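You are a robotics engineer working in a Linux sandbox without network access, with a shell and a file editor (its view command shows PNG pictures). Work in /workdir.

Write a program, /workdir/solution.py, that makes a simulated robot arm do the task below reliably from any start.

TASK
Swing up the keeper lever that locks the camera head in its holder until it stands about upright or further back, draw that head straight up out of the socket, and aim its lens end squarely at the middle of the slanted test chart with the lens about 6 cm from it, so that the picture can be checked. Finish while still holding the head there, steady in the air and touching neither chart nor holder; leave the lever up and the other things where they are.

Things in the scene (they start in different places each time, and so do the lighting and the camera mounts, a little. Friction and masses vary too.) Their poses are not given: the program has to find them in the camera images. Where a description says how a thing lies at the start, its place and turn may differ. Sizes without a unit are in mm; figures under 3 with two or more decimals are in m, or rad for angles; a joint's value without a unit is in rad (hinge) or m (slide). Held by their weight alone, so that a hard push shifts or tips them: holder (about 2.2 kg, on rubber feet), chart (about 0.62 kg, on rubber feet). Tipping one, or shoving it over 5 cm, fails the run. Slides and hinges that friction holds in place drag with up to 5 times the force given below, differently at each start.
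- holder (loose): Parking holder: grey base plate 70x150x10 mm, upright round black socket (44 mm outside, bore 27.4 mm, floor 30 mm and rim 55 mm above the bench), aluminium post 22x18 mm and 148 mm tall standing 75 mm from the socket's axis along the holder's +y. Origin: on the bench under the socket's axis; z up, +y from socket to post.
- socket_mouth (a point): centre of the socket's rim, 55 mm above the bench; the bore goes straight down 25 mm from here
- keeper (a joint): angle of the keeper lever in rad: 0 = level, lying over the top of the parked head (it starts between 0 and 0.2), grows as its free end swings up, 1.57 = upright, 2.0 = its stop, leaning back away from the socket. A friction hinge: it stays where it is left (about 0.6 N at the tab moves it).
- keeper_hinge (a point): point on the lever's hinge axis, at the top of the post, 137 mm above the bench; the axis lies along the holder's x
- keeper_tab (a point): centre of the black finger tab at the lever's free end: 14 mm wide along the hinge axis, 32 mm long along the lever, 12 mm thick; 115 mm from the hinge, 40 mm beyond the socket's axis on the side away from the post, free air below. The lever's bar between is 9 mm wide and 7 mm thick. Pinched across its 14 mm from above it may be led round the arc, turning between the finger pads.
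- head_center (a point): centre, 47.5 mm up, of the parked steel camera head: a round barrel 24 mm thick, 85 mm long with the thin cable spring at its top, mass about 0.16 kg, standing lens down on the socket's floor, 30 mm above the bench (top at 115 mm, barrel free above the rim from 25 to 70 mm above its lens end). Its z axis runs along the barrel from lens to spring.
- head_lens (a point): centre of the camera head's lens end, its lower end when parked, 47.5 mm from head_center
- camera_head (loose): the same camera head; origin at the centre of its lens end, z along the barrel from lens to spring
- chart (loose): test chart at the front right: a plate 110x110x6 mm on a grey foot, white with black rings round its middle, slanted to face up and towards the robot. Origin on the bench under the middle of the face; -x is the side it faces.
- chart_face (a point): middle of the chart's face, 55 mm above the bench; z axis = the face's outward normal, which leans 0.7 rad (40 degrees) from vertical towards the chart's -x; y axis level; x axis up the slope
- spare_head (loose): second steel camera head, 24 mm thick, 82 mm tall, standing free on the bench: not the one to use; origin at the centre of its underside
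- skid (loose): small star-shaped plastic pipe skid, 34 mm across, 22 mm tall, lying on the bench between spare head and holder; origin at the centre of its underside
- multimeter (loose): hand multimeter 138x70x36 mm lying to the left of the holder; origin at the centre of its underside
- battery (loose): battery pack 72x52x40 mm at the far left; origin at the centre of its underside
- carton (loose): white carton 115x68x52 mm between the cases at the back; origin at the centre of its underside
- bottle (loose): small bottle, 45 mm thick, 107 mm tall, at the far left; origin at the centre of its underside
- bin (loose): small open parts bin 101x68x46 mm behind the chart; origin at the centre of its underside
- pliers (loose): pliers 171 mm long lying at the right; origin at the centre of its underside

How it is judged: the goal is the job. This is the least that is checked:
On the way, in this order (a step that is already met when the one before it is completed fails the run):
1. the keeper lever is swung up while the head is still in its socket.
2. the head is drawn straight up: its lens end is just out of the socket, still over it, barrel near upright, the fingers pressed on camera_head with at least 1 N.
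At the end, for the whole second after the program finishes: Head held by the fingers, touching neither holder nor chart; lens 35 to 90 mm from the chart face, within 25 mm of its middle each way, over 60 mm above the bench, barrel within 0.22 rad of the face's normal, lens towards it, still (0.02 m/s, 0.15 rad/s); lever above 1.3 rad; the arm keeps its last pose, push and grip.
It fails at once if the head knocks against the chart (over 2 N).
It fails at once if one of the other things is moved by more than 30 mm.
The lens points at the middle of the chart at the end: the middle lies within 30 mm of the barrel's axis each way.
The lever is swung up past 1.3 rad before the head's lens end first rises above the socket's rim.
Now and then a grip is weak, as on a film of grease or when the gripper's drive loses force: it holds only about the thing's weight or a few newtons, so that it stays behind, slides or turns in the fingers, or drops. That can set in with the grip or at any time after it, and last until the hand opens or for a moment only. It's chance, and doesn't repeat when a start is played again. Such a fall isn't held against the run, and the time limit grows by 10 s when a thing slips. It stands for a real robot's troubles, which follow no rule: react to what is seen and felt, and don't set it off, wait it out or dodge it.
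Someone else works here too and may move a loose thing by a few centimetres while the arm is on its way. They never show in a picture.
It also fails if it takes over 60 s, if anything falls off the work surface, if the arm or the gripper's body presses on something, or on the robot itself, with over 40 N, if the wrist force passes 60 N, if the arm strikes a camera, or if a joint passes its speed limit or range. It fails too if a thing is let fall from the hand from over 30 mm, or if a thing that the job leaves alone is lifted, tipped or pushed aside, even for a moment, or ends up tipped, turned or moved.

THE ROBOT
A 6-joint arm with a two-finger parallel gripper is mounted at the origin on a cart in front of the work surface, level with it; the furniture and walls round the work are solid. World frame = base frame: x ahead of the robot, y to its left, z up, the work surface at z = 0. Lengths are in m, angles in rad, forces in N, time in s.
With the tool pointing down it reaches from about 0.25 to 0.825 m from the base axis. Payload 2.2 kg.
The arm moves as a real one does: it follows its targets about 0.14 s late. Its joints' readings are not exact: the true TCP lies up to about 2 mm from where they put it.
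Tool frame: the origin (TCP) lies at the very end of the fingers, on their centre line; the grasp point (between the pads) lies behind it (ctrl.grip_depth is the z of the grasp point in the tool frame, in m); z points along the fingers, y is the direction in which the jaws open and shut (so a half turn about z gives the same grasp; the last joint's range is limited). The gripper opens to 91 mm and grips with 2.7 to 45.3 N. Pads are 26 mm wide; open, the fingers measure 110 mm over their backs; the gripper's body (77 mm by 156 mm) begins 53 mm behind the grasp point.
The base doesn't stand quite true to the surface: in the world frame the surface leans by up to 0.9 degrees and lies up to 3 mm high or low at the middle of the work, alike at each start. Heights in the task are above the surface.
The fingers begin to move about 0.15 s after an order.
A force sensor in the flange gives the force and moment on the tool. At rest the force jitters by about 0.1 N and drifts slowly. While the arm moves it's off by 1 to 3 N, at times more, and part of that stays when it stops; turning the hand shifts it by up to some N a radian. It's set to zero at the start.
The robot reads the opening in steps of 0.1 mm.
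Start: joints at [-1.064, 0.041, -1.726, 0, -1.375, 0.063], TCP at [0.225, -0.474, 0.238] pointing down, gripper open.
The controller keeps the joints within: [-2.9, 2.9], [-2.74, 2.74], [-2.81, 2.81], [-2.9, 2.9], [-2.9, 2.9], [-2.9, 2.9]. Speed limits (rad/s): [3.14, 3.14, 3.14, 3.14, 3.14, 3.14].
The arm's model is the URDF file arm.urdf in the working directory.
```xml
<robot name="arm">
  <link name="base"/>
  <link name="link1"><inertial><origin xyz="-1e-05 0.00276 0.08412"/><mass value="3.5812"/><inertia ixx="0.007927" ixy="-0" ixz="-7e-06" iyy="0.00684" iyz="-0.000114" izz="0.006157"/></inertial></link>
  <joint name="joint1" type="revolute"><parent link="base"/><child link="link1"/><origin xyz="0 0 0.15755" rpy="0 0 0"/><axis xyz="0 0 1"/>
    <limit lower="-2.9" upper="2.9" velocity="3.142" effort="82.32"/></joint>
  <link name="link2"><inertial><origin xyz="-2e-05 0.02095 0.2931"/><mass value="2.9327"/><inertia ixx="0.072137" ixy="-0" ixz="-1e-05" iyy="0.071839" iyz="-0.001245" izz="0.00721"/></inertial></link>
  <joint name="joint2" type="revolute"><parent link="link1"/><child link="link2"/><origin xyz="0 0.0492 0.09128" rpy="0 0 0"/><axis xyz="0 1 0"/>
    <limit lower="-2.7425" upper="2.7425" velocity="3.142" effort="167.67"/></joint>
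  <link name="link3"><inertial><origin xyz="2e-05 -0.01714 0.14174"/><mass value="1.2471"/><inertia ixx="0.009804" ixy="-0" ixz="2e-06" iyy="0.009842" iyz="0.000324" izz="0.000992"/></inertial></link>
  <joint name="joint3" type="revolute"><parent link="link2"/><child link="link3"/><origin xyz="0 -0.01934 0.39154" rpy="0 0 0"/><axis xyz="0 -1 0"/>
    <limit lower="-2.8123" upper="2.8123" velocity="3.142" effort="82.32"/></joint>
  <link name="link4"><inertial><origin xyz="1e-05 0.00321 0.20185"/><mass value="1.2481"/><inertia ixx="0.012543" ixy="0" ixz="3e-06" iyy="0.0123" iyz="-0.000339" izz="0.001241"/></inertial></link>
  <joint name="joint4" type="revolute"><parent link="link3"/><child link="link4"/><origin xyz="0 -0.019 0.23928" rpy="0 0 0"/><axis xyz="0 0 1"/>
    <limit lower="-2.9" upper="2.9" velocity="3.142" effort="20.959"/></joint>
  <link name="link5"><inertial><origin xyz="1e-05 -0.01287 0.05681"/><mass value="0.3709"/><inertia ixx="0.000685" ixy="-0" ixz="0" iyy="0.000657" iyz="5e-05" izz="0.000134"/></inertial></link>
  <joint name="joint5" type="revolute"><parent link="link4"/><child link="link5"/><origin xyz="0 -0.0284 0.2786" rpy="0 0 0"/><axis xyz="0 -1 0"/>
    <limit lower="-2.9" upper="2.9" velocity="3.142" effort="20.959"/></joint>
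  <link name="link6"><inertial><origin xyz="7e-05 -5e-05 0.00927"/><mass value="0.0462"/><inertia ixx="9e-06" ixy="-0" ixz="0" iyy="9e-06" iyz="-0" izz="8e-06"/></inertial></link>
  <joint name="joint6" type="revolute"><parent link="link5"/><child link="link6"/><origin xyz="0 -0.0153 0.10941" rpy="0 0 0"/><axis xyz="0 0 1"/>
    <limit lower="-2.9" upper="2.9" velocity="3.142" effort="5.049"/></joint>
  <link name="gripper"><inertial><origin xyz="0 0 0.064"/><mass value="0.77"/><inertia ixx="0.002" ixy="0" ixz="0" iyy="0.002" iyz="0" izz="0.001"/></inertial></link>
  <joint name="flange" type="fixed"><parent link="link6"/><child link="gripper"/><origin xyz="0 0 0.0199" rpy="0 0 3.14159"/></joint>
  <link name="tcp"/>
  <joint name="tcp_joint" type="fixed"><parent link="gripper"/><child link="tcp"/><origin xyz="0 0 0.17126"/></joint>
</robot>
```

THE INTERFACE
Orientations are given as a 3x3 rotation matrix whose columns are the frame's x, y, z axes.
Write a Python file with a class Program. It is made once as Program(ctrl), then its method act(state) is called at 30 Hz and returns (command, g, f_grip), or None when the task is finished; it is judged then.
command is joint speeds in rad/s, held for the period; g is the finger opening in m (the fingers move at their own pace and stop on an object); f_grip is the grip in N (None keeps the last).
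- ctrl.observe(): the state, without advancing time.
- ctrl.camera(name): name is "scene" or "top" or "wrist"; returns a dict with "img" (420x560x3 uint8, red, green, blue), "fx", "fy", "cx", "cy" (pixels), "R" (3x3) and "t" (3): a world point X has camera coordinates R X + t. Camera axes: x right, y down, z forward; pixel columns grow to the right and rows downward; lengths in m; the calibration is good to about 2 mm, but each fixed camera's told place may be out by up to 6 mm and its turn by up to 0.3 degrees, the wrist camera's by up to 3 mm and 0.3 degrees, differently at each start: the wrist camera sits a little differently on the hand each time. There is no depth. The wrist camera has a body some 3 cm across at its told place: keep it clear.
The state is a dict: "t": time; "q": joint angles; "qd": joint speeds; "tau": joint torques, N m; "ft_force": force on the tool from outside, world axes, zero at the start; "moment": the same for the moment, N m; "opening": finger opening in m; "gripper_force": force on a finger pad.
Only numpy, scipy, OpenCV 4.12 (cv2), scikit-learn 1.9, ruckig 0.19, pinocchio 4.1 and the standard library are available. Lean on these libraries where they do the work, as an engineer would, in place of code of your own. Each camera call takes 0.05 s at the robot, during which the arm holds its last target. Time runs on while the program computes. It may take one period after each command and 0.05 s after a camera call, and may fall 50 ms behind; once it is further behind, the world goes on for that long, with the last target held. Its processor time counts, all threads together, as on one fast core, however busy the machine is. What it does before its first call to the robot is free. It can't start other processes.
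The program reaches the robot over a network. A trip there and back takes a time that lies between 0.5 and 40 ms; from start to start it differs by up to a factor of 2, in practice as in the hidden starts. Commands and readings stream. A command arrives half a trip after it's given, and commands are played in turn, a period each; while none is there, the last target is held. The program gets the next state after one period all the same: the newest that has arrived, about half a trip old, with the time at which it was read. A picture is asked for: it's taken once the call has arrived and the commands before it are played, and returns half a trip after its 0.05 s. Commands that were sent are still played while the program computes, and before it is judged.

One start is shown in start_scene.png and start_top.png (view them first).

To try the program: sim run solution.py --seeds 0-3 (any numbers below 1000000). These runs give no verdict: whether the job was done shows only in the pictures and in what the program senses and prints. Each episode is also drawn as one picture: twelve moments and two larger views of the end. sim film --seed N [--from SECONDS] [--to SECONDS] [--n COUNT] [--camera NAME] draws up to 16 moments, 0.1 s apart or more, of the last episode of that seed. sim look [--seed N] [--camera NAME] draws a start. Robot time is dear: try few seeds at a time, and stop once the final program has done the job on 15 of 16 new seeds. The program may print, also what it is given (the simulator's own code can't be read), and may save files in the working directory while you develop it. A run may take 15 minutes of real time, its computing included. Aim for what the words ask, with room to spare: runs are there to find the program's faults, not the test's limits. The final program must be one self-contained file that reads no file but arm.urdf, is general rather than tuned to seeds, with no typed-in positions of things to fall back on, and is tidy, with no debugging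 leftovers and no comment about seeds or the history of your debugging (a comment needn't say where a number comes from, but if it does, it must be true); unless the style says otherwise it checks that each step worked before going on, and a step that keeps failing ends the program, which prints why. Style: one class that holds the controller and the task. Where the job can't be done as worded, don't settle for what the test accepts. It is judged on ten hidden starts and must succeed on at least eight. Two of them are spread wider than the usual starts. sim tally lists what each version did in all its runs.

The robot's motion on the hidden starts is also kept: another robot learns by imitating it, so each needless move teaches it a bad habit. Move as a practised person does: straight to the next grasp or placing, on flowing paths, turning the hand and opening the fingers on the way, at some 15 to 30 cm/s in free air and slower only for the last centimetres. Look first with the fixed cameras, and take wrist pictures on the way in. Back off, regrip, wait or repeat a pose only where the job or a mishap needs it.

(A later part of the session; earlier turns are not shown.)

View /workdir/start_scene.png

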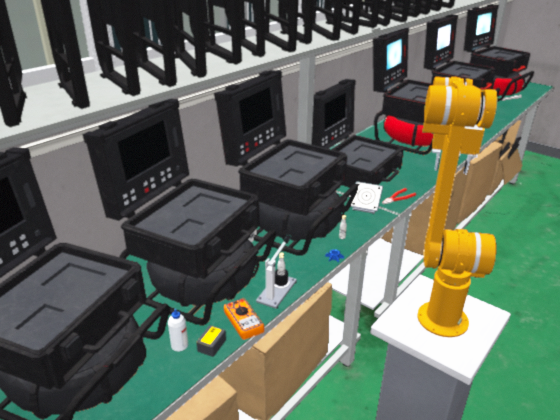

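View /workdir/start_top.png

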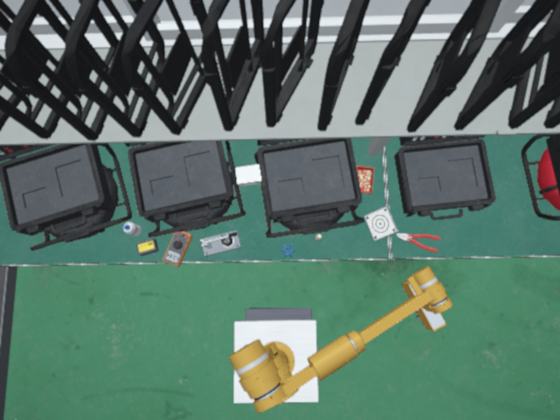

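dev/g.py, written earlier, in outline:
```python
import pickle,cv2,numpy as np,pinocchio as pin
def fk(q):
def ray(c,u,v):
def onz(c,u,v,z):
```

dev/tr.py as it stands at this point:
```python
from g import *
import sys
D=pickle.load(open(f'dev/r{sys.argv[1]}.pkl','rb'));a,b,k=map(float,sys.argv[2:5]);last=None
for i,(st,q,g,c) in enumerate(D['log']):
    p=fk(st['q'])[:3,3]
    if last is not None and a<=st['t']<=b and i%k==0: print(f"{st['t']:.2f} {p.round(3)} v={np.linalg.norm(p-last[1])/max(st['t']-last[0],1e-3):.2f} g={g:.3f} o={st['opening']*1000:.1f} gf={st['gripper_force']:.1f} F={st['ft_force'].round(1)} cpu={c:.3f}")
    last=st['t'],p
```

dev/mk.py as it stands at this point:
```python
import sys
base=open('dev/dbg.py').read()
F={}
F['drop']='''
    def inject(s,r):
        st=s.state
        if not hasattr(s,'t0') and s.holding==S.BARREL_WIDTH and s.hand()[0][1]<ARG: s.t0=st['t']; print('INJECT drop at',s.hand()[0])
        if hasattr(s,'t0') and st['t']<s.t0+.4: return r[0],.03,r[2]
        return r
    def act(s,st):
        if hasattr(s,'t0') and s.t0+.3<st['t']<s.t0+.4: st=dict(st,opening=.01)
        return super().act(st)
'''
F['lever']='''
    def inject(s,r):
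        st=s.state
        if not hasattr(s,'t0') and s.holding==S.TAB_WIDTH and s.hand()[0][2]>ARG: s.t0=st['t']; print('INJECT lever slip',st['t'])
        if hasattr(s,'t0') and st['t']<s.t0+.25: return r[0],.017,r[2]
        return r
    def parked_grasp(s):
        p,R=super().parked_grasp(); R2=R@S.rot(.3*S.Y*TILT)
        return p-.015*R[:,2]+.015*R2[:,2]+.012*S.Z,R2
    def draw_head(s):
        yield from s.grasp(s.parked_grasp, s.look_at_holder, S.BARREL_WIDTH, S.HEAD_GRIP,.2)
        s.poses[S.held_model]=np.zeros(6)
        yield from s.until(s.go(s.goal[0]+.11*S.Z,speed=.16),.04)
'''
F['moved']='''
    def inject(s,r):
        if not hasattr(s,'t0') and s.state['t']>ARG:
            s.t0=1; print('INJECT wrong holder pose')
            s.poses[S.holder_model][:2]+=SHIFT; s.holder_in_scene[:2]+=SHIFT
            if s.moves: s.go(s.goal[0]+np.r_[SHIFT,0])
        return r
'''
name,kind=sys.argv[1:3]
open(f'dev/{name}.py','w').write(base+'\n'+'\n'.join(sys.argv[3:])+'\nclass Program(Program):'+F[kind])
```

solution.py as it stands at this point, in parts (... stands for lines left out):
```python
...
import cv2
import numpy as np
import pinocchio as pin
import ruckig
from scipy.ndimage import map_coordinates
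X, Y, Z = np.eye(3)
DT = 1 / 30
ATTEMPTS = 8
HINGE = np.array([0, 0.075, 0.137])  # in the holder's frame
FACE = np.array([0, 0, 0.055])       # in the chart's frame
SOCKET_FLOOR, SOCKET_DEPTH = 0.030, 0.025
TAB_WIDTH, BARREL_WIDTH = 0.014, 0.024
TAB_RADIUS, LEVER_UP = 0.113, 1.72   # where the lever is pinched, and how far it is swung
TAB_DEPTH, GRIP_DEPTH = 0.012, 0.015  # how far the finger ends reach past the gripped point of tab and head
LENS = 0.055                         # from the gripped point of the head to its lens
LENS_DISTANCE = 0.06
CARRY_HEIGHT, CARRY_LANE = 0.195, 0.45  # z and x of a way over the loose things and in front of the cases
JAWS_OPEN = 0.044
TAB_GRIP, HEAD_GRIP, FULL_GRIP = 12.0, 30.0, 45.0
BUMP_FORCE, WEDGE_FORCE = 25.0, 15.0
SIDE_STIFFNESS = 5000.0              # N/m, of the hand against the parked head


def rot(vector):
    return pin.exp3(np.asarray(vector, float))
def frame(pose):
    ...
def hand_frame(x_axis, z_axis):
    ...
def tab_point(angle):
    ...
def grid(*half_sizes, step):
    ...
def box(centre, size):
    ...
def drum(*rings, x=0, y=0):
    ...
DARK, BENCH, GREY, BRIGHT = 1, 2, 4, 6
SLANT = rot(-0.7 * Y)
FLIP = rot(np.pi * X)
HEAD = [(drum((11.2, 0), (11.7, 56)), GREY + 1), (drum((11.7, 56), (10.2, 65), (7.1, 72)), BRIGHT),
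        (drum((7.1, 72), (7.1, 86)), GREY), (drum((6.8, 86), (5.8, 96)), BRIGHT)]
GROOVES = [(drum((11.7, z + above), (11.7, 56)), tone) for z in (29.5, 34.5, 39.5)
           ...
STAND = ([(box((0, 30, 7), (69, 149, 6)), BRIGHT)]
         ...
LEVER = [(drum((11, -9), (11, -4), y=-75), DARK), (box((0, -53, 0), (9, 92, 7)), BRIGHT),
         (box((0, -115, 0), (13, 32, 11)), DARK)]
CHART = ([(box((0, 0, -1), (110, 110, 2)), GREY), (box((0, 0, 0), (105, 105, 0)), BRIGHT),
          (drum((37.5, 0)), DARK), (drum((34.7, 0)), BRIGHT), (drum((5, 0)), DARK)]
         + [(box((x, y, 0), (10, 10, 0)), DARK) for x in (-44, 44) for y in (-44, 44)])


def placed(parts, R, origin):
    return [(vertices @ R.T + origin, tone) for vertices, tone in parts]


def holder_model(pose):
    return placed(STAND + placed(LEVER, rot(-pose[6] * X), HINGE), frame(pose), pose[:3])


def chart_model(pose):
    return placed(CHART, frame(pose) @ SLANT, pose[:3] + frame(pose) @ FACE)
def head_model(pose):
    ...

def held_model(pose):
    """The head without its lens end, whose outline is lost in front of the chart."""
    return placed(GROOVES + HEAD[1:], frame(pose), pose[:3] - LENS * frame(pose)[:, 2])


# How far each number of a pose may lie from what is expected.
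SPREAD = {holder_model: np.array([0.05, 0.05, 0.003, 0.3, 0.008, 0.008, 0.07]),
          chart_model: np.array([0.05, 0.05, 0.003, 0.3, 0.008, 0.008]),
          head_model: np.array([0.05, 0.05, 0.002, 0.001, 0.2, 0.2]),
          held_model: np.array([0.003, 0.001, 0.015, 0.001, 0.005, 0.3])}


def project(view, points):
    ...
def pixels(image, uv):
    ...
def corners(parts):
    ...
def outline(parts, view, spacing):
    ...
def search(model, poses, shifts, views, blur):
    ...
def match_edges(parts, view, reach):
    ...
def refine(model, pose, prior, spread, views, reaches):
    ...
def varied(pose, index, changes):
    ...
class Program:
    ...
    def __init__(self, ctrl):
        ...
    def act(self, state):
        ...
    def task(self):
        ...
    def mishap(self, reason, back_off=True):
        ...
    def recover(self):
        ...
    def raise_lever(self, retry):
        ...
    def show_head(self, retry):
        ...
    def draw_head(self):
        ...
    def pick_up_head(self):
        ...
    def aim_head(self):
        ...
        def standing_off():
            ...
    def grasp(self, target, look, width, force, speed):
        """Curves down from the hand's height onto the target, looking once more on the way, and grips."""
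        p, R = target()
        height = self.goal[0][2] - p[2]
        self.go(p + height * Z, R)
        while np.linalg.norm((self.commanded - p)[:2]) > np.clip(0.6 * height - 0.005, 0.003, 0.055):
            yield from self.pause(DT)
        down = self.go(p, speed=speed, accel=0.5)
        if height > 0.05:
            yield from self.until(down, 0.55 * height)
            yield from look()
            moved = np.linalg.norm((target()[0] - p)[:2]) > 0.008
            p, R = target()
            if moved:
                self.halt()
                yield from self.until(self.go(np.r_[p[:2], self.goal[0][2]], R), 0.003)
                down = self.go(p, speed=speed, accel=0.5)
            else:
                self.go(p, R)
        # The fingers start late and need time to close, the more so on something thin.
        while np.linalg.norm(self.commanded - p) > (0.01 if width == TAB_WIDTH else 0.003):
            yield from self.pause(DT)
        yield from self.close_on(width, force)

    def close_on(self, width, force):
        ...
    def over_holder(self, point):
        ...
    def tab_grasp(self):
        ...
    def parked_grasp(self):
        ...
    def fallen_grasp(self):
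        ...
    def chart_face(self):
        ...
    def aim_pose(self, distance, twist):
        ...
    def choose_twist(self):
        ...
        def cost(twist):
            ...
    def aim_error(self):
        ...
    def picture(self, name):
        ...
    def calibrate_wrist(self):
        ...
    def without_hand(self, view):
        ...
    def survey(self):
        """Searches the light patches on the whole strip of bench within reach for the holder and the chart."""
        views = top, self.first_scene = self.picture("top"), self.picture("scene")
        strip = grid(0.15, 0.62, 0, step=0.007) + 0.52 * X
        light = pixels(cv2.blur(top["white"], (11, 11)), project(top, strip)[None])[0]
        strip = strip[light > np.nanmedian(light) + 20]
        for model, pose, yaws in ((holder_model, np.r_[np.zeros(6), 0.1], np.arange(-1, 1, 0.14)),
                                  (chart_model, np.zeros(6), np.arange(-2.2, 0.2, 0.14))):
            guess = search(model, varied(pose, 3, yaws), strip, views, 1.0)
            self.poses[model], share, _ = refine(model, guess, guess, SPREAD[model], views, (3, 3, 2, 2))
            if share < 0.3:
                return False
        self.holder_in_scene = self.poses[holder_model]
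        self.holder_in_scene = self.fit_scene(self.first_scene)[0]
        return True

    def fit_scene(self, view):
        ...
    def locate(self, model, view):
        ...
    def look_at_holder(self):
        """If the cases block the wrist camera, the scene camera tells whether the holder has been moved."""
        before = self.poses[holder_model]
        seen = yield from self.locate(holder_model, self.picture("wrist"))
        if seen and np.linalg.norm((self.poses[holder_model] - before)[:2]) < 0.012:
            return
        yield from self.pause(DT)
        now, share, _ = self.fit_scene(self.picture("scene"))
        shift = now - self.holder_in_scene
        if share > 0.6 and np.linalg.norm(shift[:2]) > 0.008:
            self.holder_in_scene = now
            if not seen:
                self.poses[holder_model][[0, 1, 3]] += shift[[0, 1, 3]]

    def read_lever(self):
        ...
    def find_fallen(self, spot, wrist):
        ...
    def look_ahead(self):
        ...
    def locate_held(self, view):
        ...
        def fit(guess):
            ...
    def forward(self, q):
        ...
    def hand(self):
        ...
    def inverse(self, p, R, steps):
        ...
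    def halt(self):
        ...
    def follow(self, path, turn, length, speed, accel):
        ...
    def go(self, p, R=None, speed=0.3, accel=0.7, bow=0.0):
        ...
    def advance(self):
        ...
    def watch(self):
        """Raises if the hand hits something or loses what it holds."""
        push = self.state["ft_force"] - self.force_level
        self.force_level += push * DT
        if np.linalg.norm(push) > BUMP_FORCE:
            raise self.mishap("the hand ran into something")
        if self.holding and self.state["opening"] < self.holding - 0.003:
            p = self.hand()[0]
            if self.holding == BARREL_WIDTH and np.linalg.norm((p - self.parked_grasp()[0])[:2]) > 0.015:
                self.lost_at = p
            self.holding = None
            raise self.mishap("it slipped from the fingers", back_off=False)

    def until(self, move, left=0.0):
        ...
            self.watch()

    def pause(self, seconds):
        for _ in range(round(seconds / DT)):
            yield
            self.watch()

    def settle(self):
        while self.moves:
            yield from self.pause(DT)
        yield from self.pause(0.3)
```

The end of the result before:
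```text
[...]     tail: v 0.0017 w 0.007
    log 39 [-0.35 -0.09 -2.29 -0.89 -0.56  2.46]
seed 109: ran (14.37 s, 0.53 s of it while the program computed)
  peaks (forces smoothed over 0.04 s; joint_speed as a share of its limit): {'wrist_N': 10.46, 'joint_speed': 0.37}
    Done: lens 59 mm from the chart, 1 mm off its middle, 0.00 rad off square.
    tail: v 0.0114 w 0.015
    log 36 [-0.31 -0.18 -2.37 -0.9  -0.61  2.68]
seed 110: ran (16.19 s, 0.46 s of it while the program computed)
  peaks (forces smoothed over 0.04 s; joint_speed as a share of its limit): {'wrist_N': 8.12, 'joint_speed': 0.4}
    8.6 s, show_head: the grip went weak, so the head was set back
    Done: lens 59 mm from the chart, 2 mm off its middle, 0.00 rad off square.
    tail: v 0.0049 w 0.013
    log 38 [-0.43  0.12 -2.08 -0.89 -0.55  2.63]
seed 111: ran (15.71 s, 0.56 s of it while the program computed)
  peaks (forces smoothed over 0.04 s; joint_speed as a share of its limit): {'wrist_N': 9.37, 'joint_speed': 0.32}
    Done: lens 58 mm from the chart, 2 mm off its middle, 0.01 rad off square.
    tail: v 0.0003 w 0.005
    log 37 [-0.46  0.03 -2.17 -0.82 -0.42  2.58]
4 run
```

```bash
cd /workdir; cat > dev/t6.py <<'E'
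from g import *
np.set_printoptions(precision=1,suppress=True,linewidth=170)
for r,n,k in((32,14,1),(36,56,2),(38,56,3)):
  L=pickle.load(open(f'dev/r{r}.pkl','rb'))['log'];print(r)
  for st,q,g,c in L[-n::k]: print(f"{st['t']:.2f}",'cmd',(q-L[-1][1])*1000,'err',(st['q']-q)*1000,'tau',np.round(st['tau']*10))
E
python3 dev/t6.py
```

```text
32
11.23 cmd [-0. -0. -0. -0.  0.  0.] err [-1.2 -6.4 -4.4  3.3 -3.2 -6. ] tau [-28. -36. 119. -23.  17.   3.]
11.27 cmd [-0.  0. -0. -0.  0.  0.] err [-1.2 -4.  -4.4  1.9 -1.9 -4. ] tau [-23. -34. 130. -24.  16.   3.]
11.30 cmd [-0.  0.  0. -0.  0.  0.] err [-1.2 -2.4 -4.4  1.1 -1.1 -2.6] tau [-19. -28. 140. -24.  17.   3.]
11.33 cmd [-0.  0.  0. -0.  0.  0.] err [-1.2 -1.5 -4.4  0.6 -0.7 -1.6] tau [-16. -21. 149. -24.  17.   3.]
11.37 cmd [-0.  0.  0. -0.  0. -0.] err [-1.2 -1.1 -4.4  0.3 -0.4 -1. ] tau [-14. -15. 158. -24.  17.   3.]
11.40 cmd [-0. -0.  0. -0.  0. -0.] err [-1.2 -0.9 -4.4  0.1 -0.2 -0.6] tau [-13. -10. 166. -24.  17.   3.]
11.43 cmd [-0. -0.  0. -0.  0.  0.] err [-1.2 -0.9 -4.4 -0.  -0.1 -0.3] tau [-11.  -8. 174. -24.  17.   3.]
11.47 cmd [-0.  0.  0. -0.  0.  0.] err [-1.2 -0.9 -4.4 -0.1 -0.  -0.2] tau [ -9.  -9. 183. -24.  17.   3.]
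11.50 cmd [-0.  0.  0. -0.  0.  0.] err [-1.2 -0.9 -4.4 -0.2  0.  -0.1] tau [ -8.  -9. 191. -24.  17.   3.]
11.53 cmd [-0.  0.  0. -0.  0.  0.] err [-1.2 -0.9 -4.4 -0.2  0.  -0. ] tau [ -6.  -9. 199. -24.  17.   3.]
11.57 cmd [-0.  0.  0. -0.  0. -0.] err [-1.2 -0.9 -4.4 -0.2  0.   0. ] tau [ -4.  -9. 208. -24.  17.   3.]
11.60 cmd [-0. -0.  0.  0.  0. -0.] err [-1.2 -0.9 -4.3 -0.2  0.   0. ] tau [ -3.  -8. 206. -24.  17.   3.]
11.68 cmd [0. 0. 0. 0. 0. 0.] err [-1.2 -0.9 -2.4 -0.2  0.   0. ] tau [  2.  -7. 194. -24.  17.   3.]
11.72 cmd [0. 0. 0. 0. 0. 0.] err [-1.2 -0.9 -1.7 -0.2  0.   0.1] tau [  4.  -6. 193. -24.  17.   4.]
36
11.08 cmd [ -2.3 -14.   -5.3   9.6  -4.  -14.1] err [ 12.7 -35.2   0.6  32.4 -30.1 -31.3] tau [-38.  40.  63. -28.  19.   4.]
11.15 cmd [-2.5 -5.5 -3.1  2.8  0.1 -5.7] err [  7.  -29.   -1.6  24.9 -20.9 -26.7] tau [-29.   8.  66. -25.  18.   3.]
11.22 cmd [-1.1 -1.3 -1.1  0.3  0.6 -1.3] err [  1.4 -19.8  -3.7  15.4 -11.1 -19.2] tau [-24. -19.  84. -24.  17.   3.]
11.28 cmd [-0.1 -0.1 -0.1 -0.   0.1 -0.1] err [ -1.4 -10.7  -4.7   7.6  -4.5 -11.3] tau [-26. -35. 110. -23.  17.   4.]
11.35 cmd [-0. -0. -0.  0.  0. -0.] err [-1.6 -4.5 -4.8  3.1 -1.5 -5.4] tau [-17. -35. 135. -23.  16.   3.]
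11.42 cmd [-0.  0.  0. -0.  0.  0.] err [-1.6 -1.7 -4.8  1.1 -0.5 -2.3] tau [ -9. -24. 155. -24.  17.   3.]
11.48 cmd [ 0. -0.  0. -0. -0.  0.] err [-1.6 -0.9 -4.7  0.3 -0.1 -0.9] tau [ -5. -12. 173. -24.  16.   3.]
11.55 cmd [-0. -0. -0.  0. -0. -0.] err [-1.6 -0.9 -4.7 -0.1 -0.  -0.3] tau [ -0.  -9. 190. -24.  16.   3.]
11.62 cmd [-0. -0. -0. -0. -0.  0.] err [-1.6 -0.9 -4.7 -0.2  0.  -0.1] tau [  4. -10. 208. -24.  17.   3.]
11.68 cmd [ 0. -0. -0. -0. -0.  0.] err [-1.6 -0.9 -3.9 -0.2  0.   0. ] tau [  9. -10. 198. -24.  17.   3.]
11.80 cmd [0. 0. 0. 0. 0. 0.] err [-1.6 -0.9 -1.2 -0.2  0.   0. ] tau [ 18.  -7. 192. -24.  17.   3.]
11.87 cmd [0. 0. 0. 0. 0. 0.] err [-1.6 -0.9 -0.4 -0.2  0.   0. ] tau [ 23.  -5. 193. -24.  17.   3.]
11.93 cmd [0. 0. 0. 0. 0. 0.] err [-1.6 -0.9  0.  -0.2  0.   0. ] tau [ 28.  -4. 194. -24.  17.   3.]
12.00 cmd [0. 0. 0. 0. 0. 0.] err [-1.6 -0.9  0.3 -0.2  0.   0.1] tau [ 33.  -2. 195. -24.  17.   3.]
12.07 cmd [0. 0. 0. 0. 0. 0.] err [-1.6 -0.9  0.5 -0.2  0.   0.1] tau [ 39.  -0. 195. -24.  16.   3.]
12.13 cmd [0. 0. 0. 0. 0. 0.] err [-1.6 -0.9  0.6 -0.2  0.   0. ] tau [ 44.   1. 195. -24.  17.   3.]
12.20 cmd [0. 0. 0. 0. 0. 0.] err [-1.2 -0.9  0.7 -0.2  0.   0. ] tau [ 35.   3. 195. -24.  16.   3.]
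12.27 cmd [0. 0. 0. 0. 0. 0.] err [-0.8 -0.9  0.8 -0.2  0.   0.1] tau [ 35.   5. 195. -24.  17.   3.]
12.33 cmd [0. 0. 0. 0. 0. 0.] err [-0.5 -0.9  0.9 -0.2  0.   0. ] tau [ 35.   7. 195. -24.  17.   3.]
12.40 cmd [0. 0. 0. 0. 0. 0.] err [-0.2 -0.9  0.9 -0.2  0.   0. ] tau [ 35.   8. 195. -24.  16.   3.]
12.47 cmd [0. 0. 0. 0. 0. 0.] err [-0.1 -0.9  0.9 -0.2  0.   0.1] tau [ 35.  10. 195. -23.  17.   3.]
12.53 cmd [0. 0. 0. 0. 0. 0.] err [ 0.  -0.9  0.9 -0.2  0.   0. ] tau [ 35.  12. 195. -23.  16.   3.]
12.60 cmd [0. 0. 0. 0. 0. 0.] err [ 0.1 -0.9  0.9 -0.2  0.   0.1] tau [ 35.  14. 195. -23.  16.   3.]
12.67 cmd [0. 0. 0. 0. 0. 0.] err [ 0.1 -0.6  1.  -0.2  0.   0.1] tau [ 35.  -5. 194. -23.  16.   3.]
12.73 cmd [0. 0. 0. 0. 0. 0.] err [ 0.1 -0.2  1.  -0.2  0.   0. ] tau [ 35.  -8. 195. -23.  16.   3.]
12.80 cmd [0. 0. 0. 0. 0. 0.] err [ 0.1 -0.1  1.  -0.2  0.   0.1] tau [ 35.  -6. 195. -23.  16.   3.]
12.87 cmd [0. 0. 0. 0. 0. 0.] err [ 0.1 -0.1  1.  -0.2  0.   0. ] tau [ 35.  -6. 195. -23.  16.   3.]
12.93 cmd [0. 0. 0. 0. 0. 0.] err [ 0.1 -0.1  1.  -0.2  0.   0.1] tau [ 35.  -5. 195. -23.  16.   3.]
38
12.91 cmd [ -2.1  -4.    2.3   8.4  -2.7 -10.6] err [  8.8 -28.4  -2.3  27.4 -22.  -26.2] tau [-36. -37. 195. -26.  19.   3.]
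13.01 cmd [-1.5  0.4  1.1  1.2  0.5 -2.1] err [  2.3 -15.    1.   17.1 -11.3 -18.5] tau [-27. -88. 192. -23.  18.   3.]
13.11 cmd [-0.1  0.1  0.  -0.   0.1 -0. ] err [-1.3 -3.7  2.2  6.7 -3.3 -8.7] tau [ -26. -106.  187.  -23.   18.    3.]
13.21 cmd [ 0.  0.  0.  0. -0.  0.] err [-1.4 -0.7  2.3  1.7 -0.6 -2.7] tau [-13. -82. 176. -22.  17.   3.]
13.31 cmd [ 0. -0. -0. -0.  0.  0.] err [-1.4 -0.6  2.3  0.2 -0.1 -0.6] tau [ -7. -82. 169. -23.  18.   3.]
13.41 cmd [-0. -0.  0.  0.  0.  0.] err [-1.4 -0.6  2.3 -0.1  0.  -0.1] tau [ -1. -83. 163. -23.  18.   3.]
13.51 cmd [0. 0. 0. 0. 0. 0.] err [-1.4 -0.6  2.3 -0.2  0.   0. ] tau [  5. -84. 156. -23.  18.   3.]
13.66 cmd [0. 0. 0. 0. 0. 0.] err [-1.4 -0.6  2.3 -0.2  0.   0. ] tau [ 16. -83. 147. -23.  17.   3.]
13.76 cmd [0. 0. 0. 0. 0. 0.] err [-1.4 -0.6  2.3 -0.2  0.   0. ] tau [ 22. -84. 140. -23.  17.   3.]
13.86 cmd [0. 0. 0. 0. 0. 0.] err [-1.4 -0.6  2.3 -0.2  0.   0. ] tau [ 29. -84. 134. -23.  17.   3.]
13.96 cmd [0. 0. 0. 0. 0. 0.] err [-1.4 -0.6  2.3 -0.2  0.   0. ] tau [ 36. -84. 127. -23.  17.   3.]
14.06 cmd [0. 0. 0. 0. 0. 0.] err [-1.4 -0.6  2.3 -0.2  0.   0. ] tau [ 42. -84. 121. -23.  17.   3.]
14.16 cmd [0. 0. 0. 0. 0. 0.] err [-1.  -0.6  2.3 -0.2  0.   0. ] tau [ 36. -84. 115. -23.  17.   3.]
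14.26 cmd [0. 0. 0. 0. 0. 0.] err [-0.4 -0.6  2.3 -0.2  0.   0. ] tau [ 35. -84. 108. -22.  17.   3.]
14.36 cmd [0. 0. 0. 0. 0. 0.] err [-0.1 -0.6  2.3 -0.2  0.   0. ] tau [ 35. -84. 102. -23.  17.   3.]
14.46 cmd [0. 0. 0. 0. 0. 0.] err [ 0.  -0.6  2.3 -0.2  0.   0. ] tau [ 35. -84.  96. -23.  17.   3.]
14.56 cmd [0. 0. 0. 0. 0. 0.] err [ 0.1 -0.6  2.3 -0.2  0.   0. ] tau [ 36. -84.  89. -22.  17.   3.]
14.66 cmd [0. 0. 0. 0. 0. 0.] err [ 0.1 -0.6  2.3 -0.2  0.   0.1] tau [ 36. -84.  83. -22.  17.   3.]
14.76 cmd [0. 0. 0. 0. 0. 0.] err [ 0.1 -0.6  2.3 -0.2  0.   0. ] tau [ 36. -84.  76. -22.  17.   3.]
```

```bash
cd /workdir; python3 - <<'E'
s=open('solution.py').read()
def rep(a,b):
    global s
    assert s.count(a)>=1,a
    s=s.replace(a,b)
rep('''    def settle(self):
        while self.moves:
            yield from self.pause(DT)
        yield from self.pause(0.3)
''','''    def settle(self):
        """Comes to rest. A joint that sticks just short of its target is left there, or it would jump later."""
        while self.moves:
            yield from self.pause(DT)
        yield from self.pause(0.3)
        self.halt()
''')
rep('''        light = pixels(cv2.blur(top["white"], (11, 11)), project(top, strip)[None])[0]
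        strip = strip[light > np.nanmedian(light) + 20]
''','''        light = pixels(cv2.blur(top["white"], (11, 11)), project(top, np.array([strip, strip + 0.05 * Y])))
        strip = strip[(light > np.nanmedian(light) + 20).any(0)]
''')
open('solution.py','w').write(s)
E
cat > dev/t7.py <<'E'
import sys;sys.path.insert(0,'.')
from solution import *
import pickle,time
np.set_printoptions(precision=3,suppress=True,linewidth=170)
# coarse search on logged pictures, with the socket end of the holder blacked out in both views
class C:
    def camera(s,n): return s.v[n]
for r in list(range(0,12))+list(range(24,36)):
    D=pickle.load(open(f'dev/r{r}.pkl','rb'));c=C();c.v={}
    for n,t,v in D['views']: c.v.setdefault(n,v)
    h=D['holder'] if 'holder' in D else D['poses']['holder_model']
    out=[]
    for hide in (0,1):
        if hide:
            v=c.v['top']=dict(c.v['top'],img=c.v['top']['img'].copy())
            cv2.fillConvexPoly(v['img'],cv2.convexHull(project(v,box((10,-15,10),(100,90,0))@frame(h).T+h[:3]).astype(np.int32)),(55,55,55))
        P=Program(c);t=time.process_time();ok=P.survey()
        out+=[ok,(P.poses[holder_model]-h)[[0,1,3]],round(time.process_time()-t,2)]
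    print(r,*out)
E
python3 dev/t7.py; sed -n '/^class Program/,$p' solution.py | head -150
```

```text
0 True [-0.001  0.006  0.001] 1.05 True [0.001 0.006 0.02 ] 0.95
1 True [-0.001 -0.011  0.028] 1.0 True [-0.006 -0.006  0.005] 0.98
2 True [0.005 0.002 0.   ] 1.01 True [0.007 0.    0.015] 1.0
3 True [ 0.007 -0.006 -0.017] 0.89 True [ 0.01  -0.007  0.01 ] 0.81
4 True [ 0.007 -0.     0.055] 1.0 True [0.001 0.005 0.008] 0.99
5 True [-0.003  0.002  0.004] 1.15 True [-0.001 -0.001  0.017] 1.02
6 True [ 0.015 -0.003  0.004] 0.94 True [ 0.015 -0.003  0.011] 0.89
7 True [-0.    -0.005  0.021] 1.01 True [-0.003 -0.004 -0.01 ] 1.0
8 True [ 0.003 -0.007  0.001] 1.15 True [ 0.01  -0.014  0.015] 1.08
9 True [ 0.006 -0.001  0.023] 1.1 True [ 0.003  0.001 -0.007] 1.05
10 True [-0.     0.     0.008] 0.82 True [-0.001 -0.     0.006] 0.81
11 True [-0.005 -0.005  0.019] 0.92 True [-0.004 -0.006  0.032] 0.94
24 True [ 0.006  0.004 -0.015] 1.04 True [0.009 0.002 0.013] 0.98
25 True [ 0.005 -0.003  0.026] 0.85 True [0.001 0.001 0.009] 0.87
26 True [ 0.006 -0.012  0.003] 0.97 True [ 0.004 -0.009  0.001] 0.96
27 True [ 0.005 -0.01  -0.011] 0.91 True [ 0.007 -0.011  0.009] 0.83
28 True [-0.003 -0.001 -0.032] 0.88 True [ 0.002 -0.003  0.01 ] 0.83
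29 True [ 0.004 -0.005 -0.002] 1.03 True [ 0.006 -0.006  0.019] 1.04
30 True [ 0.003 -0.005 -0.006] 1.08 True [ 0.006 -0.007  0.022] 1.02
31 True [ 0.007 -0.006  0.008] 1.14 True [ 0.006 -0.005  0.005] 1.04
32 True [ 0.003 -0.     0.002] 0.95 True [0.002 0.001 0.001] 0.94
33 True [-0.002 -0.009  0.017] 0.89 True [-0.004 -0.009 -0.002] 0.86
34 True [-0.004 -0.001 -0.047] 0.86 True [ 0.001 -0.002  0.015] 0.87
35 True [ 0.002 -0.004 -0.011] 1.01 True [ 0.001 -0.001 -0.002] 1.02
class Program:
    """The task is a generator that yields once per control period."""

    def __init__(self, ctrl):
        self.ctrl = ctrl
        self.arm = pin.buildModelFromUrdf("arm.urdf")
        self.data = self.arm.createData()
        self.tcp = self.arm.getFrameId("tcp")
        self.script = self.task()
        self.opening, self.grip = JAWS_OPEN, TAB_GRIP
        self.holding = None  # width of what should be between the fingers
        self.poses = {}      # best known pose of each model
        self.lost_at = None  # where the head left the fingers, unless that was over the socket

    def act(self, state):
        self.state = state
        try:
            next(self.script)
        except StopIteration:
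            return None
        return self.advance(), self.opening, self.grip

    # ---- The task

    def task(self):
        self.q = self.state["q"].copy()
        self.force_level = self.state["ft_force"].copy()
        self.halt()
        self.calibrate_wrist()
        if not self.survey():
            print("Stopped: the holder and the chart were not both found.")
            return
        for step in (self.raise_lever, self.show_head):
            for attempt in range(ATTEMPTS):
                try:
                    yield from step(retry=attempt > 0)
                    break
                except RuntimeError as mishap:
                    print(f"{self.state['t']:.1f} s, {step.__name__}: {mishap}")
                    yield from self.recover()
            else:
                print(f"Stopped: {step.__name__} failed {ATTEMPTS} times.")
                return
        distance, offset, angle = self.aim_error()
        print(f"Done: lens {1000 * distance:.0f} mm from the chart, {1000 * offset:.0f} mm off its middle, "
              f"{angle:.2f} rad off square" + ("." if self.chart_in_view else ", going by where it was last seen."))

    def mishap(self, reason, back_off=True):
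        """The error that makes the current step start again."""
        self.back_off = back_off
        return RuntimeError(reason)

    def recover(self):
        self.halt()
        if self.holding != BARREL_WIDTH:
            self.holding, self.opening = None, JAWS_OPEN
            for _ in range(round(1 / DT)):
                if self.state["opening"] > JAWS_OPEN - 0.008:
                    break
                yield
        if self.back_off:
            p, R = self.goal
            self.go(p - 0.07 * R[:, 2], speed=0.15)
            while self.moves:
                yield

    def raise_lever(self, retry):
        if retry:
            self.read_lever()
            if self.poses[holder_model][6] > 1.55:
                return
        else:
            # Curving in from the robot's side gives the wrist camera a view past the cases.
            tab, R = self.tab_grasp()
            travel = self.go(tab + (-0.09, 0, 0.09), R)
            yield from self.until(travel, 0.05)
            self.go(tab + 0.09 * Z)
            yield from self.until(travel, 0.015)
            yield from self.look_at_holder()
        yield from self.grasp(self.tab_grasp, self.look_at_holder, TAB_WIDTH, TAB_GRIP, speed=0.13)
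        start, R = self.poses[holder_model][6], frame(self.poses[holder_model])
        arc = self.follow(lambda s: R @ (tab_point(start + s * (LEVER_UP - start)) - tab_point(start)),
                          np.zeros(3), TAB_RADIUS * abs(LEVER_UP - start), speed=0.2, accel=0.6)
        yield from self.until(arc, 0.001)
        self.holding, self.opening = None, JAWS_OPEN
        self.poses[holder_model][6] = self.holder_in_scene[6] = LEVER_UP
        yield from self.pause(0.1)

    def show_head(self, retry):
        if not self.holding:
            yield from self.draw_head() if self.lost_at is None else self.pick_up_head()
        yield from self.aim_head()

    def draw_head(self):
        yield from self.grasp(self.parked_grasp, self.look_at_holder, BARREL_WIDTH, HEAD_GRIP, speed=0.2)
        self.poses[held_model] = np.zeros(6)
        seat, R = self.goal
        lift = self.go(seat - (CARRY_HEIGHT - seat[2]) * R[:, 2], speed=0.18, accel=0.5)
        weak_for = 0
        for _ in self.until(lift, 0.04):
            weak_for = weak_for + DT if self.state["gripper_force"] < 0.6 * HEAD_GRIP else 0
            if weak_for > 0.09 and self.hand()[0][2] - seat[2] < SOCKET_DEPTH - 0.005:
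                self.halt()
                yield from self.until(self.go(seat, R, speed=0.06))
                self.holding = None
                raise self.mishap("the grip went weak, so the head was set back", back_off=False)
            yield

    def pick_up_head(self):
        spot = np.r_[self.lost_at[:2], self.poses[holder_model][2]]
        self.go(spot + (-0.12, 0, 0.26), rot(-0.35 * Y) @ FLIP)
        yield from self.settle()
        view = self.picture("wrist")
        yield from self.locate(chart_model, view)
        if not self.find_fallen(spot, view):
            raise self.mishap("the fallen head is not to be seen", back_off=False)
        yield from self.grasp(self.fallen_grasp, lambda: self.locate(head_model, self.picture("wrist")),
                              BARREL_WIDTH, HEAD_GRIP, speed=0.15)
        (p, R), head = self.goal, self.poses[head_model]
        axis = (R @ FLIP).T @ frame(head)[:, 2]
        self.poses[held_model] = np.r_[0, 0, head[2] - p[2] - GRIP_DEPTH, 0, 0, np.arctan2(axis[0], axis[2])]

    def aim_head(self):
        if self.goal[0][2] < CARRY_HEIGHT - 0.02:
            yield from self.until(self.go(np.r_[self.goal[0][:2], CARRY_HEIGHT], speed=0.18, accel=0.5), 0.04)
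        twist = self.choose_twist()

        def standing_off():
            p, R = self.aim_pose(LENS_DISTANCE + 0.04, twist)
            return p + 0.02 * Z, R

        p, R = standing_off()
        bow = min(0, CARRY_LANE - (p[0] + self.goal[0][0]) / 2) * X
        carry = self.go(p, R, speed=0.27, accel=0.5, bow=bow)
        yield from self.until(carry, 0.075)
        yield from self.look_ahead()
        self.go(*standing_off())
        yield from self.until(carry, 0.025)
        approach = self.go(*self.aim_pose(LENS_DISTANCE, twist), speed=0.11, accel=0.4)
        yield from self.until(approach, 0.025)
        yield from self.look_ahead()
        for _ in range(ATTEMPTS):
            self.go(*self.aim_pose(LENS_DISTANCE, twist), speed=0.11, accel=0.4)
            yield from self.settle()
            slid = yield from self.look_ahead()
            distance, offset, angle = self.aim_error()
            if abs(distance - LENS_DISTANCE) < 0.008 and offset < 0.008 and angle < 0.08 and not slid:
                return
        raise self.mishap("the head will not stay aimed")
```

```bash
cd /workdir; python3 - <<'E'
s=open('solution.py').read()
def rep(a,b):
    global s
    assert s.count(a)>=1,a
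    s=s.replace(a,b)
i=s.index("        light = pixels(cv2.blur(top");j=s.index("            self.poses[model], share, _ = refine(model, guess, guess")
s=s[:i]+'''        light = cv2.blur(top["white"], (11, 11))
        for model, pose, patch, yaws in ((holder_model, np.r_[np.zeros(6), 0.1], 0.04 * Y, np.arange(-1, 1, 0.14)),
                                         (chart_model, np.zeros(6), FACE, np.arange(-2.2, 0.2, 0.14))):
            there = pixels(light, project(top, strip + patch)[None])[0]
            guess = search(model, varied(pose, 3, yaws), strip[there > np.nanmedian(there) + 20], views, 1.0)
'''+s[j:]
rep('''        shift = now - self.holder_in_scene
''','''        if not seen and share < 0.45:
            raise self.mishap("the holder is not to be seen")
        shift = now - self.holder_in_scene
''')
rep('''        """Raises if the hand hits something or loses what it holds."""
''','''        """Raises if the hand hits something or loses what it holds; squeezes harder if the grip fades."""
        if self.holding == BARREL_WIDTH and self.state["gripper_force"] < WEAK_GRIP:
            self.grip = FULL_GRIP
''')
rep('< 0.6 * HEAD_GRIP','< WEAK_GRIP')
rep("TAB_GRIP, HEAD_GRIP, FULL_GRIP = 12.0, 30.0, 45.0","TAB_GRIP, WEAK_GRIP, HEAD_GRIP, FULL_GRIP = 12.0, 18.0, 30.0, 45.0")
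rep('''        self.lost_at = None  # where the head left the fingers, unless that was over the socket
''','''        self.lost_at = None  # where the head left the fingers, unless that was over the socket
        self.back_off = self.chart_in_view = False
''')
open('solution.py','w').write(s)
s=open('dev/mk.py').read()
rep("return r[0],.017,r[2]","return r[0],.03,r[2]");rep("s.t0+.25:","s.t0+.35:")
open('dev/mk.py','w').write(s)
E
python3 dev/t7.py | awk '{print $1,$2,$NF}' | tr '\n' ';';  python3 dev/t7.py | grep -E '0\.0[2-9][0-9]? +-?0\.[0-9]+ +-?0\.|False'
python3 dev/mk.py c lever ARG=0.165 TILT=0; python3 dev/mk.py d moved ARG=6.5 'SHIFT=np.array([.02,-.02])';python3 dev/mk.py e moved ARG=3.9 'SHIFT=np.array([.012,.0])'
sim run dev/c.py --seeds 1| grep -v -e '  0.00 ' -e chart_m; sim run dev/d.py --seeds 2| grep -v -e '  0.00 ' -e chart_m;  sim run dev/e.py --seeds 3| grep -v -e '  0.00 ' -e chart_m
```

```text
0 True 0.75;1 True 0.72;2 True 0.75;3 True 0.6;4 True 0.68;5 True 0.72;6 True 0.62;7 True 0.71;8 True 0.72;9 True 0.76;10 True 0.58;11 True 0.7;24 True 0.75;25 True 0.57;26 True 0.67;27 True 0.58;28 True 0.56;29 True 0.74;30 True 0.78;31 True 0.84;32 True 0.65;33 True 0.57;34 True 0.58;35 True 0.71;seed 1: ran (17.54 s, 0.68 s of it while the program computed)
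  peaks (forces smoothed over 0.04 s; joint_speed as a share of its limit): {'wrist_N': 10.88, 'joint_speed': 0.31}
  printed:
      2.76 holder_model n=1 [ 0.5117  0.034   0.0003  0.0775 -0.0007  0.0041  0.1686] 0.67 198
      3.64 holder_model n=1 [ 0.5024 -0.003   0.001   0.0712 -0.0005 -0.001   0.1777] 0.11 44
      3.67 holder_model n=1 [0.5122 0.0376 0.0033 0.0845 0.0001 0.0023 0.1512] 0.86 78
    INJECT lever slip 4.9583
    5.7 s, raise_lever: it slipped from the fingers
      6.22 holder_model n=1 [ 0.512   0.0379  0.0032  0.0798 -0.      0.002   0.638 ] 0.91 87
      10.40 holder_model n=1 [ 0.5071  0.0593 -0.0006  0.1078 -0.0004  0.0001  1.72  ] 0.14 42
      10.43 holder_model n=1 [0.512  0.0377 0.0033 0.0812 0.0005 0.002  1.6936] 0.86 83
      13.37 held_model n=1 [-0.0026 -0.0003 -0.0067  0.     -0.0013 -0.0434] 0.30 50
      13.37 held_model n=1 [ 0.0001 -0.0002 -0.0125  0.     -0.0036 -0.0042] 0.89 139
      13.37 held_model n=1 [ 0.0001 -0.0002 -0.0124  0.     -0.0037 -0.0043] 0.87 143
      13.37 held_model n=1 [ 0.0001 -0.0001 -0.0124  0.     -0.0036 -0.0036] 0.88 137
      14.19 held_model n=1 [ 0.0002 -0.0002 -0.012  -0.     -0.0059 -0.0032] 0.87 138
      14.97 held_model n=1 [ 0.0004 -0.0002 -0.0116 -0.     -0.0077 -0.0004] 0.85 126
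    Done: lens 59 mm from the chart, 0 mm off its middle, 0.00 rad off square.
    tail: v 0.0004 w 0.006
    log 40 [-0.26 -0.18 -2.37 -0.92 -0.68  2.59]
seed 1 drawn, picture: /workdir/pics/film_52_1.png
1 run
seed 2: stopped at 7.54 s: the force at the wrist passed 60 N (7.54 s, 0.53 s of it while the program computed)
  peaks (forces smoothed over 0.04 s; joint_speed as a share of its limit): {'wrist_N': 62.06, 'joint_speed': 0.36}
  printed:
      3.00 holder_model n=1 [ 0.4991  0.1021 -0.0039 -0.1829  0.0027  0.0084  0.191 ] 0.75 166
      3.82 holder_model n=1 [ 0.4966  0.1005 -0.0021 -0.1834  0.0016  0.0083  0.1921] 0.91 296
    INJECT wrong holder pose
      7.13 holder_model n=1 [ 0.4959  0.0995 -0.0015 -0.1877  0.0042  0.0086  1.72  ] 0.92 298
      7.17 holder_model n=1 [ 0.4961  0.1049 -0.0043 -0.1741 -0.0005  0.0011  1.685 ] 0.88 92
    7.5 s, show_head: the hand ran into something
seed 2 drawn, picture: /workdir/pics/film_53_2.png
1 run
seed 3: ran (15.13 s, 0.47 s of it while the program computed)
  peaks (forces smoothed over 0.04 s; joint_speed as a share of its limit): {'wrist_N': 9.2, 'joint_speed': 0.38}; upsets: ['chart was moved 25 mm at 1.5 s']
  printed:
      2.72 holder_model n=1 [ 0.4917  0.0422  0.0014 -0.18    0.0007  0.0049  0.1388] 0.56 107
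      3.57 holder_model n=1 [ 0.4903  0.0417  0.0005 -0.185  -0.0028  0.0043  0.1435] 0.70 228
    INJECT wrong holder pose
      6.96 holder_model n=1 [ 0.49    0.0412  0.0011 -0.1872 -0.0009  0.0025  1.72  ] 0.68 231
      6.99 holder_model n=1 [ 0.4987  0.0343  0.0024 -0.1751 -0.0001  0.0027  1.662 ] 0.90 92
      10.96 held_model n=1 [-0.0016 -0.0004 -0.0032  0.     -0.0015 -0.0083] 0.98 164
      11.78 held_model n=1 [-0.0016 -0.0005 -0.0033  0.     -0.0025 -0.0083] 0.93 158
      12.57 held_model n=1 [-0.0016 -0.0005 -0.0032  0.     -0.0032 -0.0075] 0.94 160
    Done: lens 59 mm from the chart, 0 mm off its middle, 0.00 rad off square.
    tail: v 0.0004 w 0.005
    log 41 [-0.28 -0.09 -2.29 -0.92 -0.75  2.71]
seed 3 drawn, picture: /workdir/pics/film_54_3.png
1 run
```

```bash
cd /workdir; python3 - <<'E'
s=open('solution.py').read()
a='''            moved = np.linalg.norm((target()[0] - p)[:2]) > 0.008
            p, R = target()
            if moved:
'''
assert a in s
s=s.replace(a,'''            p, R = target()
            if np.linalg.norm((p - self.goal[0])[:2]) > 0.008:
''')
open('solution.py','w').write(s)
E
python3 dev/mk.py e moved ARG=3.2 'SHIFT=np.array([.025,.015])'
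sim run dev/d.py --seeds 2| grep -v -e '  0.00 ' -e chart_m -e held_m;  sim run dev/e.py --seeds 3| grep -v -e '  0.00 ' -e chart_m -e held_m; python3 dev/tr.py 42 6.9 8.4 2; awk 'length>120' solution.py; wc -l solution.py; python3 -m pyflakes solution.py 2>/dev/null
```

```text
seed 2: ran (16.22 s, 0.6 s of it while the program computed)
  peaks (forces smoothed over 0.04 s; joint_speed as a share of its limit): {'wrist_N': 8.39, 'joint_speed': 0.36}; upsets: ['chart was moved 19 mm at 12.2 s']
  printed:
      3.08 holder_model n=1 [ 0.4991  0.1022 -0.004  -0.182   0.0031  0.0084  0.1918] 0.75 167
      3.89 holder_model n=1 [ 0.4966  0.1006 -0.0022 -0.1831  0.0019  0.0082  0.1937] 0.90 295
    INJECT wrong holder pose
      7.21 holder_model n=1 [ 0.4959  0.0997 -0.002  -0.1895  0.0042  0.0076  1.72  ] 0.92 294
      7.24 holder_model n=1 [ 0.4962  0.1048 -0.0043 -0.1748 -0.0005  0.0011  1.6844] 0.87 91
    Done: lens 58 mm from the chart, 2 mm off its middle, 0.00 rad off square.
    tail: v 0.0123 w 0.015
    log 42 [-0.4   0.2  -1.99 -0.9  -0.64  2.55]
seed 2 drawn, picture: /workdir/pics/film_55_2.png
1 run
seed 3: ran (15.16 s, 0.53 s of it while the program computed)
  peaks (forces smoothed over 0.04 s; joint_speed as a share of its limit): {'wrist_N': 8.92, 'joint_speed': 0.38}; upsets: ['chart was moved 25 mm at 1.5 s']
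  printed:
      2.77 holder_model n=1 [ 0.4918  0.0422  0.0014 -0.1795  0.0008  0.0046  0.1379] 0.58 107
    INJECT wrong holder pose
      3.66 holder_model n=1 [ 0.4903  0.0418  0.0004 -0.1841 -0.003   0.0039  0.1428] 0.70 234
      3.69 holder_model n=1 [ 0.4985  0.0342  0.0026 -0.1876 -0.0011  0.0042  0.1649] 0.94 93
      7.73 holder_model n=1 [ 0.4901  0.0413  0.0008 -0.1857 -0.      0.0037  1.7197] 0.66 213
    Done: lens 58 mm from the chart, 1 mm off its middle, 0.00 rad off square.
    tail: v 0.0005 w 0.005
    log 43 [-0.28 -0.08 -2.29 -0.93 -0.76  2.71]
seed 3 drawn, picture: /workdir/pics/film_56_3.png
1 run
6.92 [0.505 0.097 0.22 ] v=0.15 g=0.044 o=44.0 gf=0.0 F=[-0.9 -1.2  2.2] cpu=0.001
6.99 [0.509 0.091 0.212] v=0.18 g=0.044 o=44.0 gf=0.0 F=[-0.9 -1.9  1.1] cpu=0.001
7.06 [0.513 0.087 0.2  ] v=0.20 g=0.044 o=44.0 gf=0.0 F=[-0.7 -1.1  0.5] cpu=0.000
7.12 [0.516 0.083 0.187] v=0.21 g=0.044 o=44.0 gf=0.0 F=[ 0.4 -1.2  0.7] cpu=0.033
7.24 [0.517 0.081 0.166] v=0.15 g=0.044 o=44.0 gf=0.0 F=[-0.8 -1.7  0.6] cpu=0.037
7.36 [0.517 0.08  0.152] v=0.08 g=0.044 o=44.0 gf=0.0 F=[-2.4 -0.9 -2.3] cpu=0.000
7.42 [0.516 0.08  0.153] v=0.04 g=0.044 o=44.0 gf=0.0 F=[-1.3 -1.9 -1.8] cpu=0.000
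7.49 [0.514 0.08  0.157] v=0.06 g=0.044 o=44.0 gf=0.0 F=[-0.7 -1.1  0. ] cpu=0.000
7.56 [0.513 0.08  0.16 ] v=0.05 g=0.044 o=44.0 gf=0.0 F=[-0.6 -1.7 -0.3] cpu=0.000
7.62 [0.513 0.083 0.164] v=0.08 g=0.044 o=44.0 gf=0.0 F=[-0.8 -1.9 -0.5] cpu=0.000
7.69 [0.512 0.087 0.168] v=0.09 g=0.044 o=44.0 gf=0.0 F=[-0.6 -1.6  0. ] cpu=0.000
7.76 [0.509 0.092 0.17 ] v=0.09 g=0.044 o=44.0 gf=0.0 F=[-1.5 -1.4 -0.1] cpu=0.000
7.83 [0.504 0.096 0.169] v=0.09 g=0.044 o=44.0 gf=0.0 F=[-1.5 -1.7  0.5] cpu=0.000
7.89 [0.5   0.098 0.168] v=0.06 g=0.044 o=44.0 gf=0.0 F=[-1.1 -1.8  0.1] cpu=0.000
7.96 [0.498 0.099 0.167] v=0.03 g=0.044 o=44.0 gf=0.0 F=[-1.  -1.3  0.6] cpu=0.001
8.03 [0.497 0.099 0.166] v=0.03 g=0.044 o=44.0 gf=0.0 F=[-0.5 -1.2  0.6] cpu=0.000
8.09 [0.496 0.099 0.164] v=0.03 g=0.044 o=44.0 gf=0.0 F=[-1.2 -1.   1.6] cpu=0.000
8.16 [0.497 0.1   0.16 ] v=0.08 g=0.044 o=44.0 gf=0.0 F=[-0.8 -1.4  1.4] cpu=0.000
8.22 [0.498 0.1   0.152] v=0.13 g=0.044 o=44.0 gf=0.0 F=[-1.4 -1.6  1.1] cpu=0.000
8.29 [0.497 0.1   0.142] v=0.16 g=0.044 o=44.0 gf=0.0 F=[-1.6 -0.6  0.5] cpu=0.000
8.36 [0.497 0.099 0.13 ] v=0.18 g=0.044 o=44.0 gf=0.0 F=[-1.6 -1.1  0.4] cpu=0.000
695 solution.py
```

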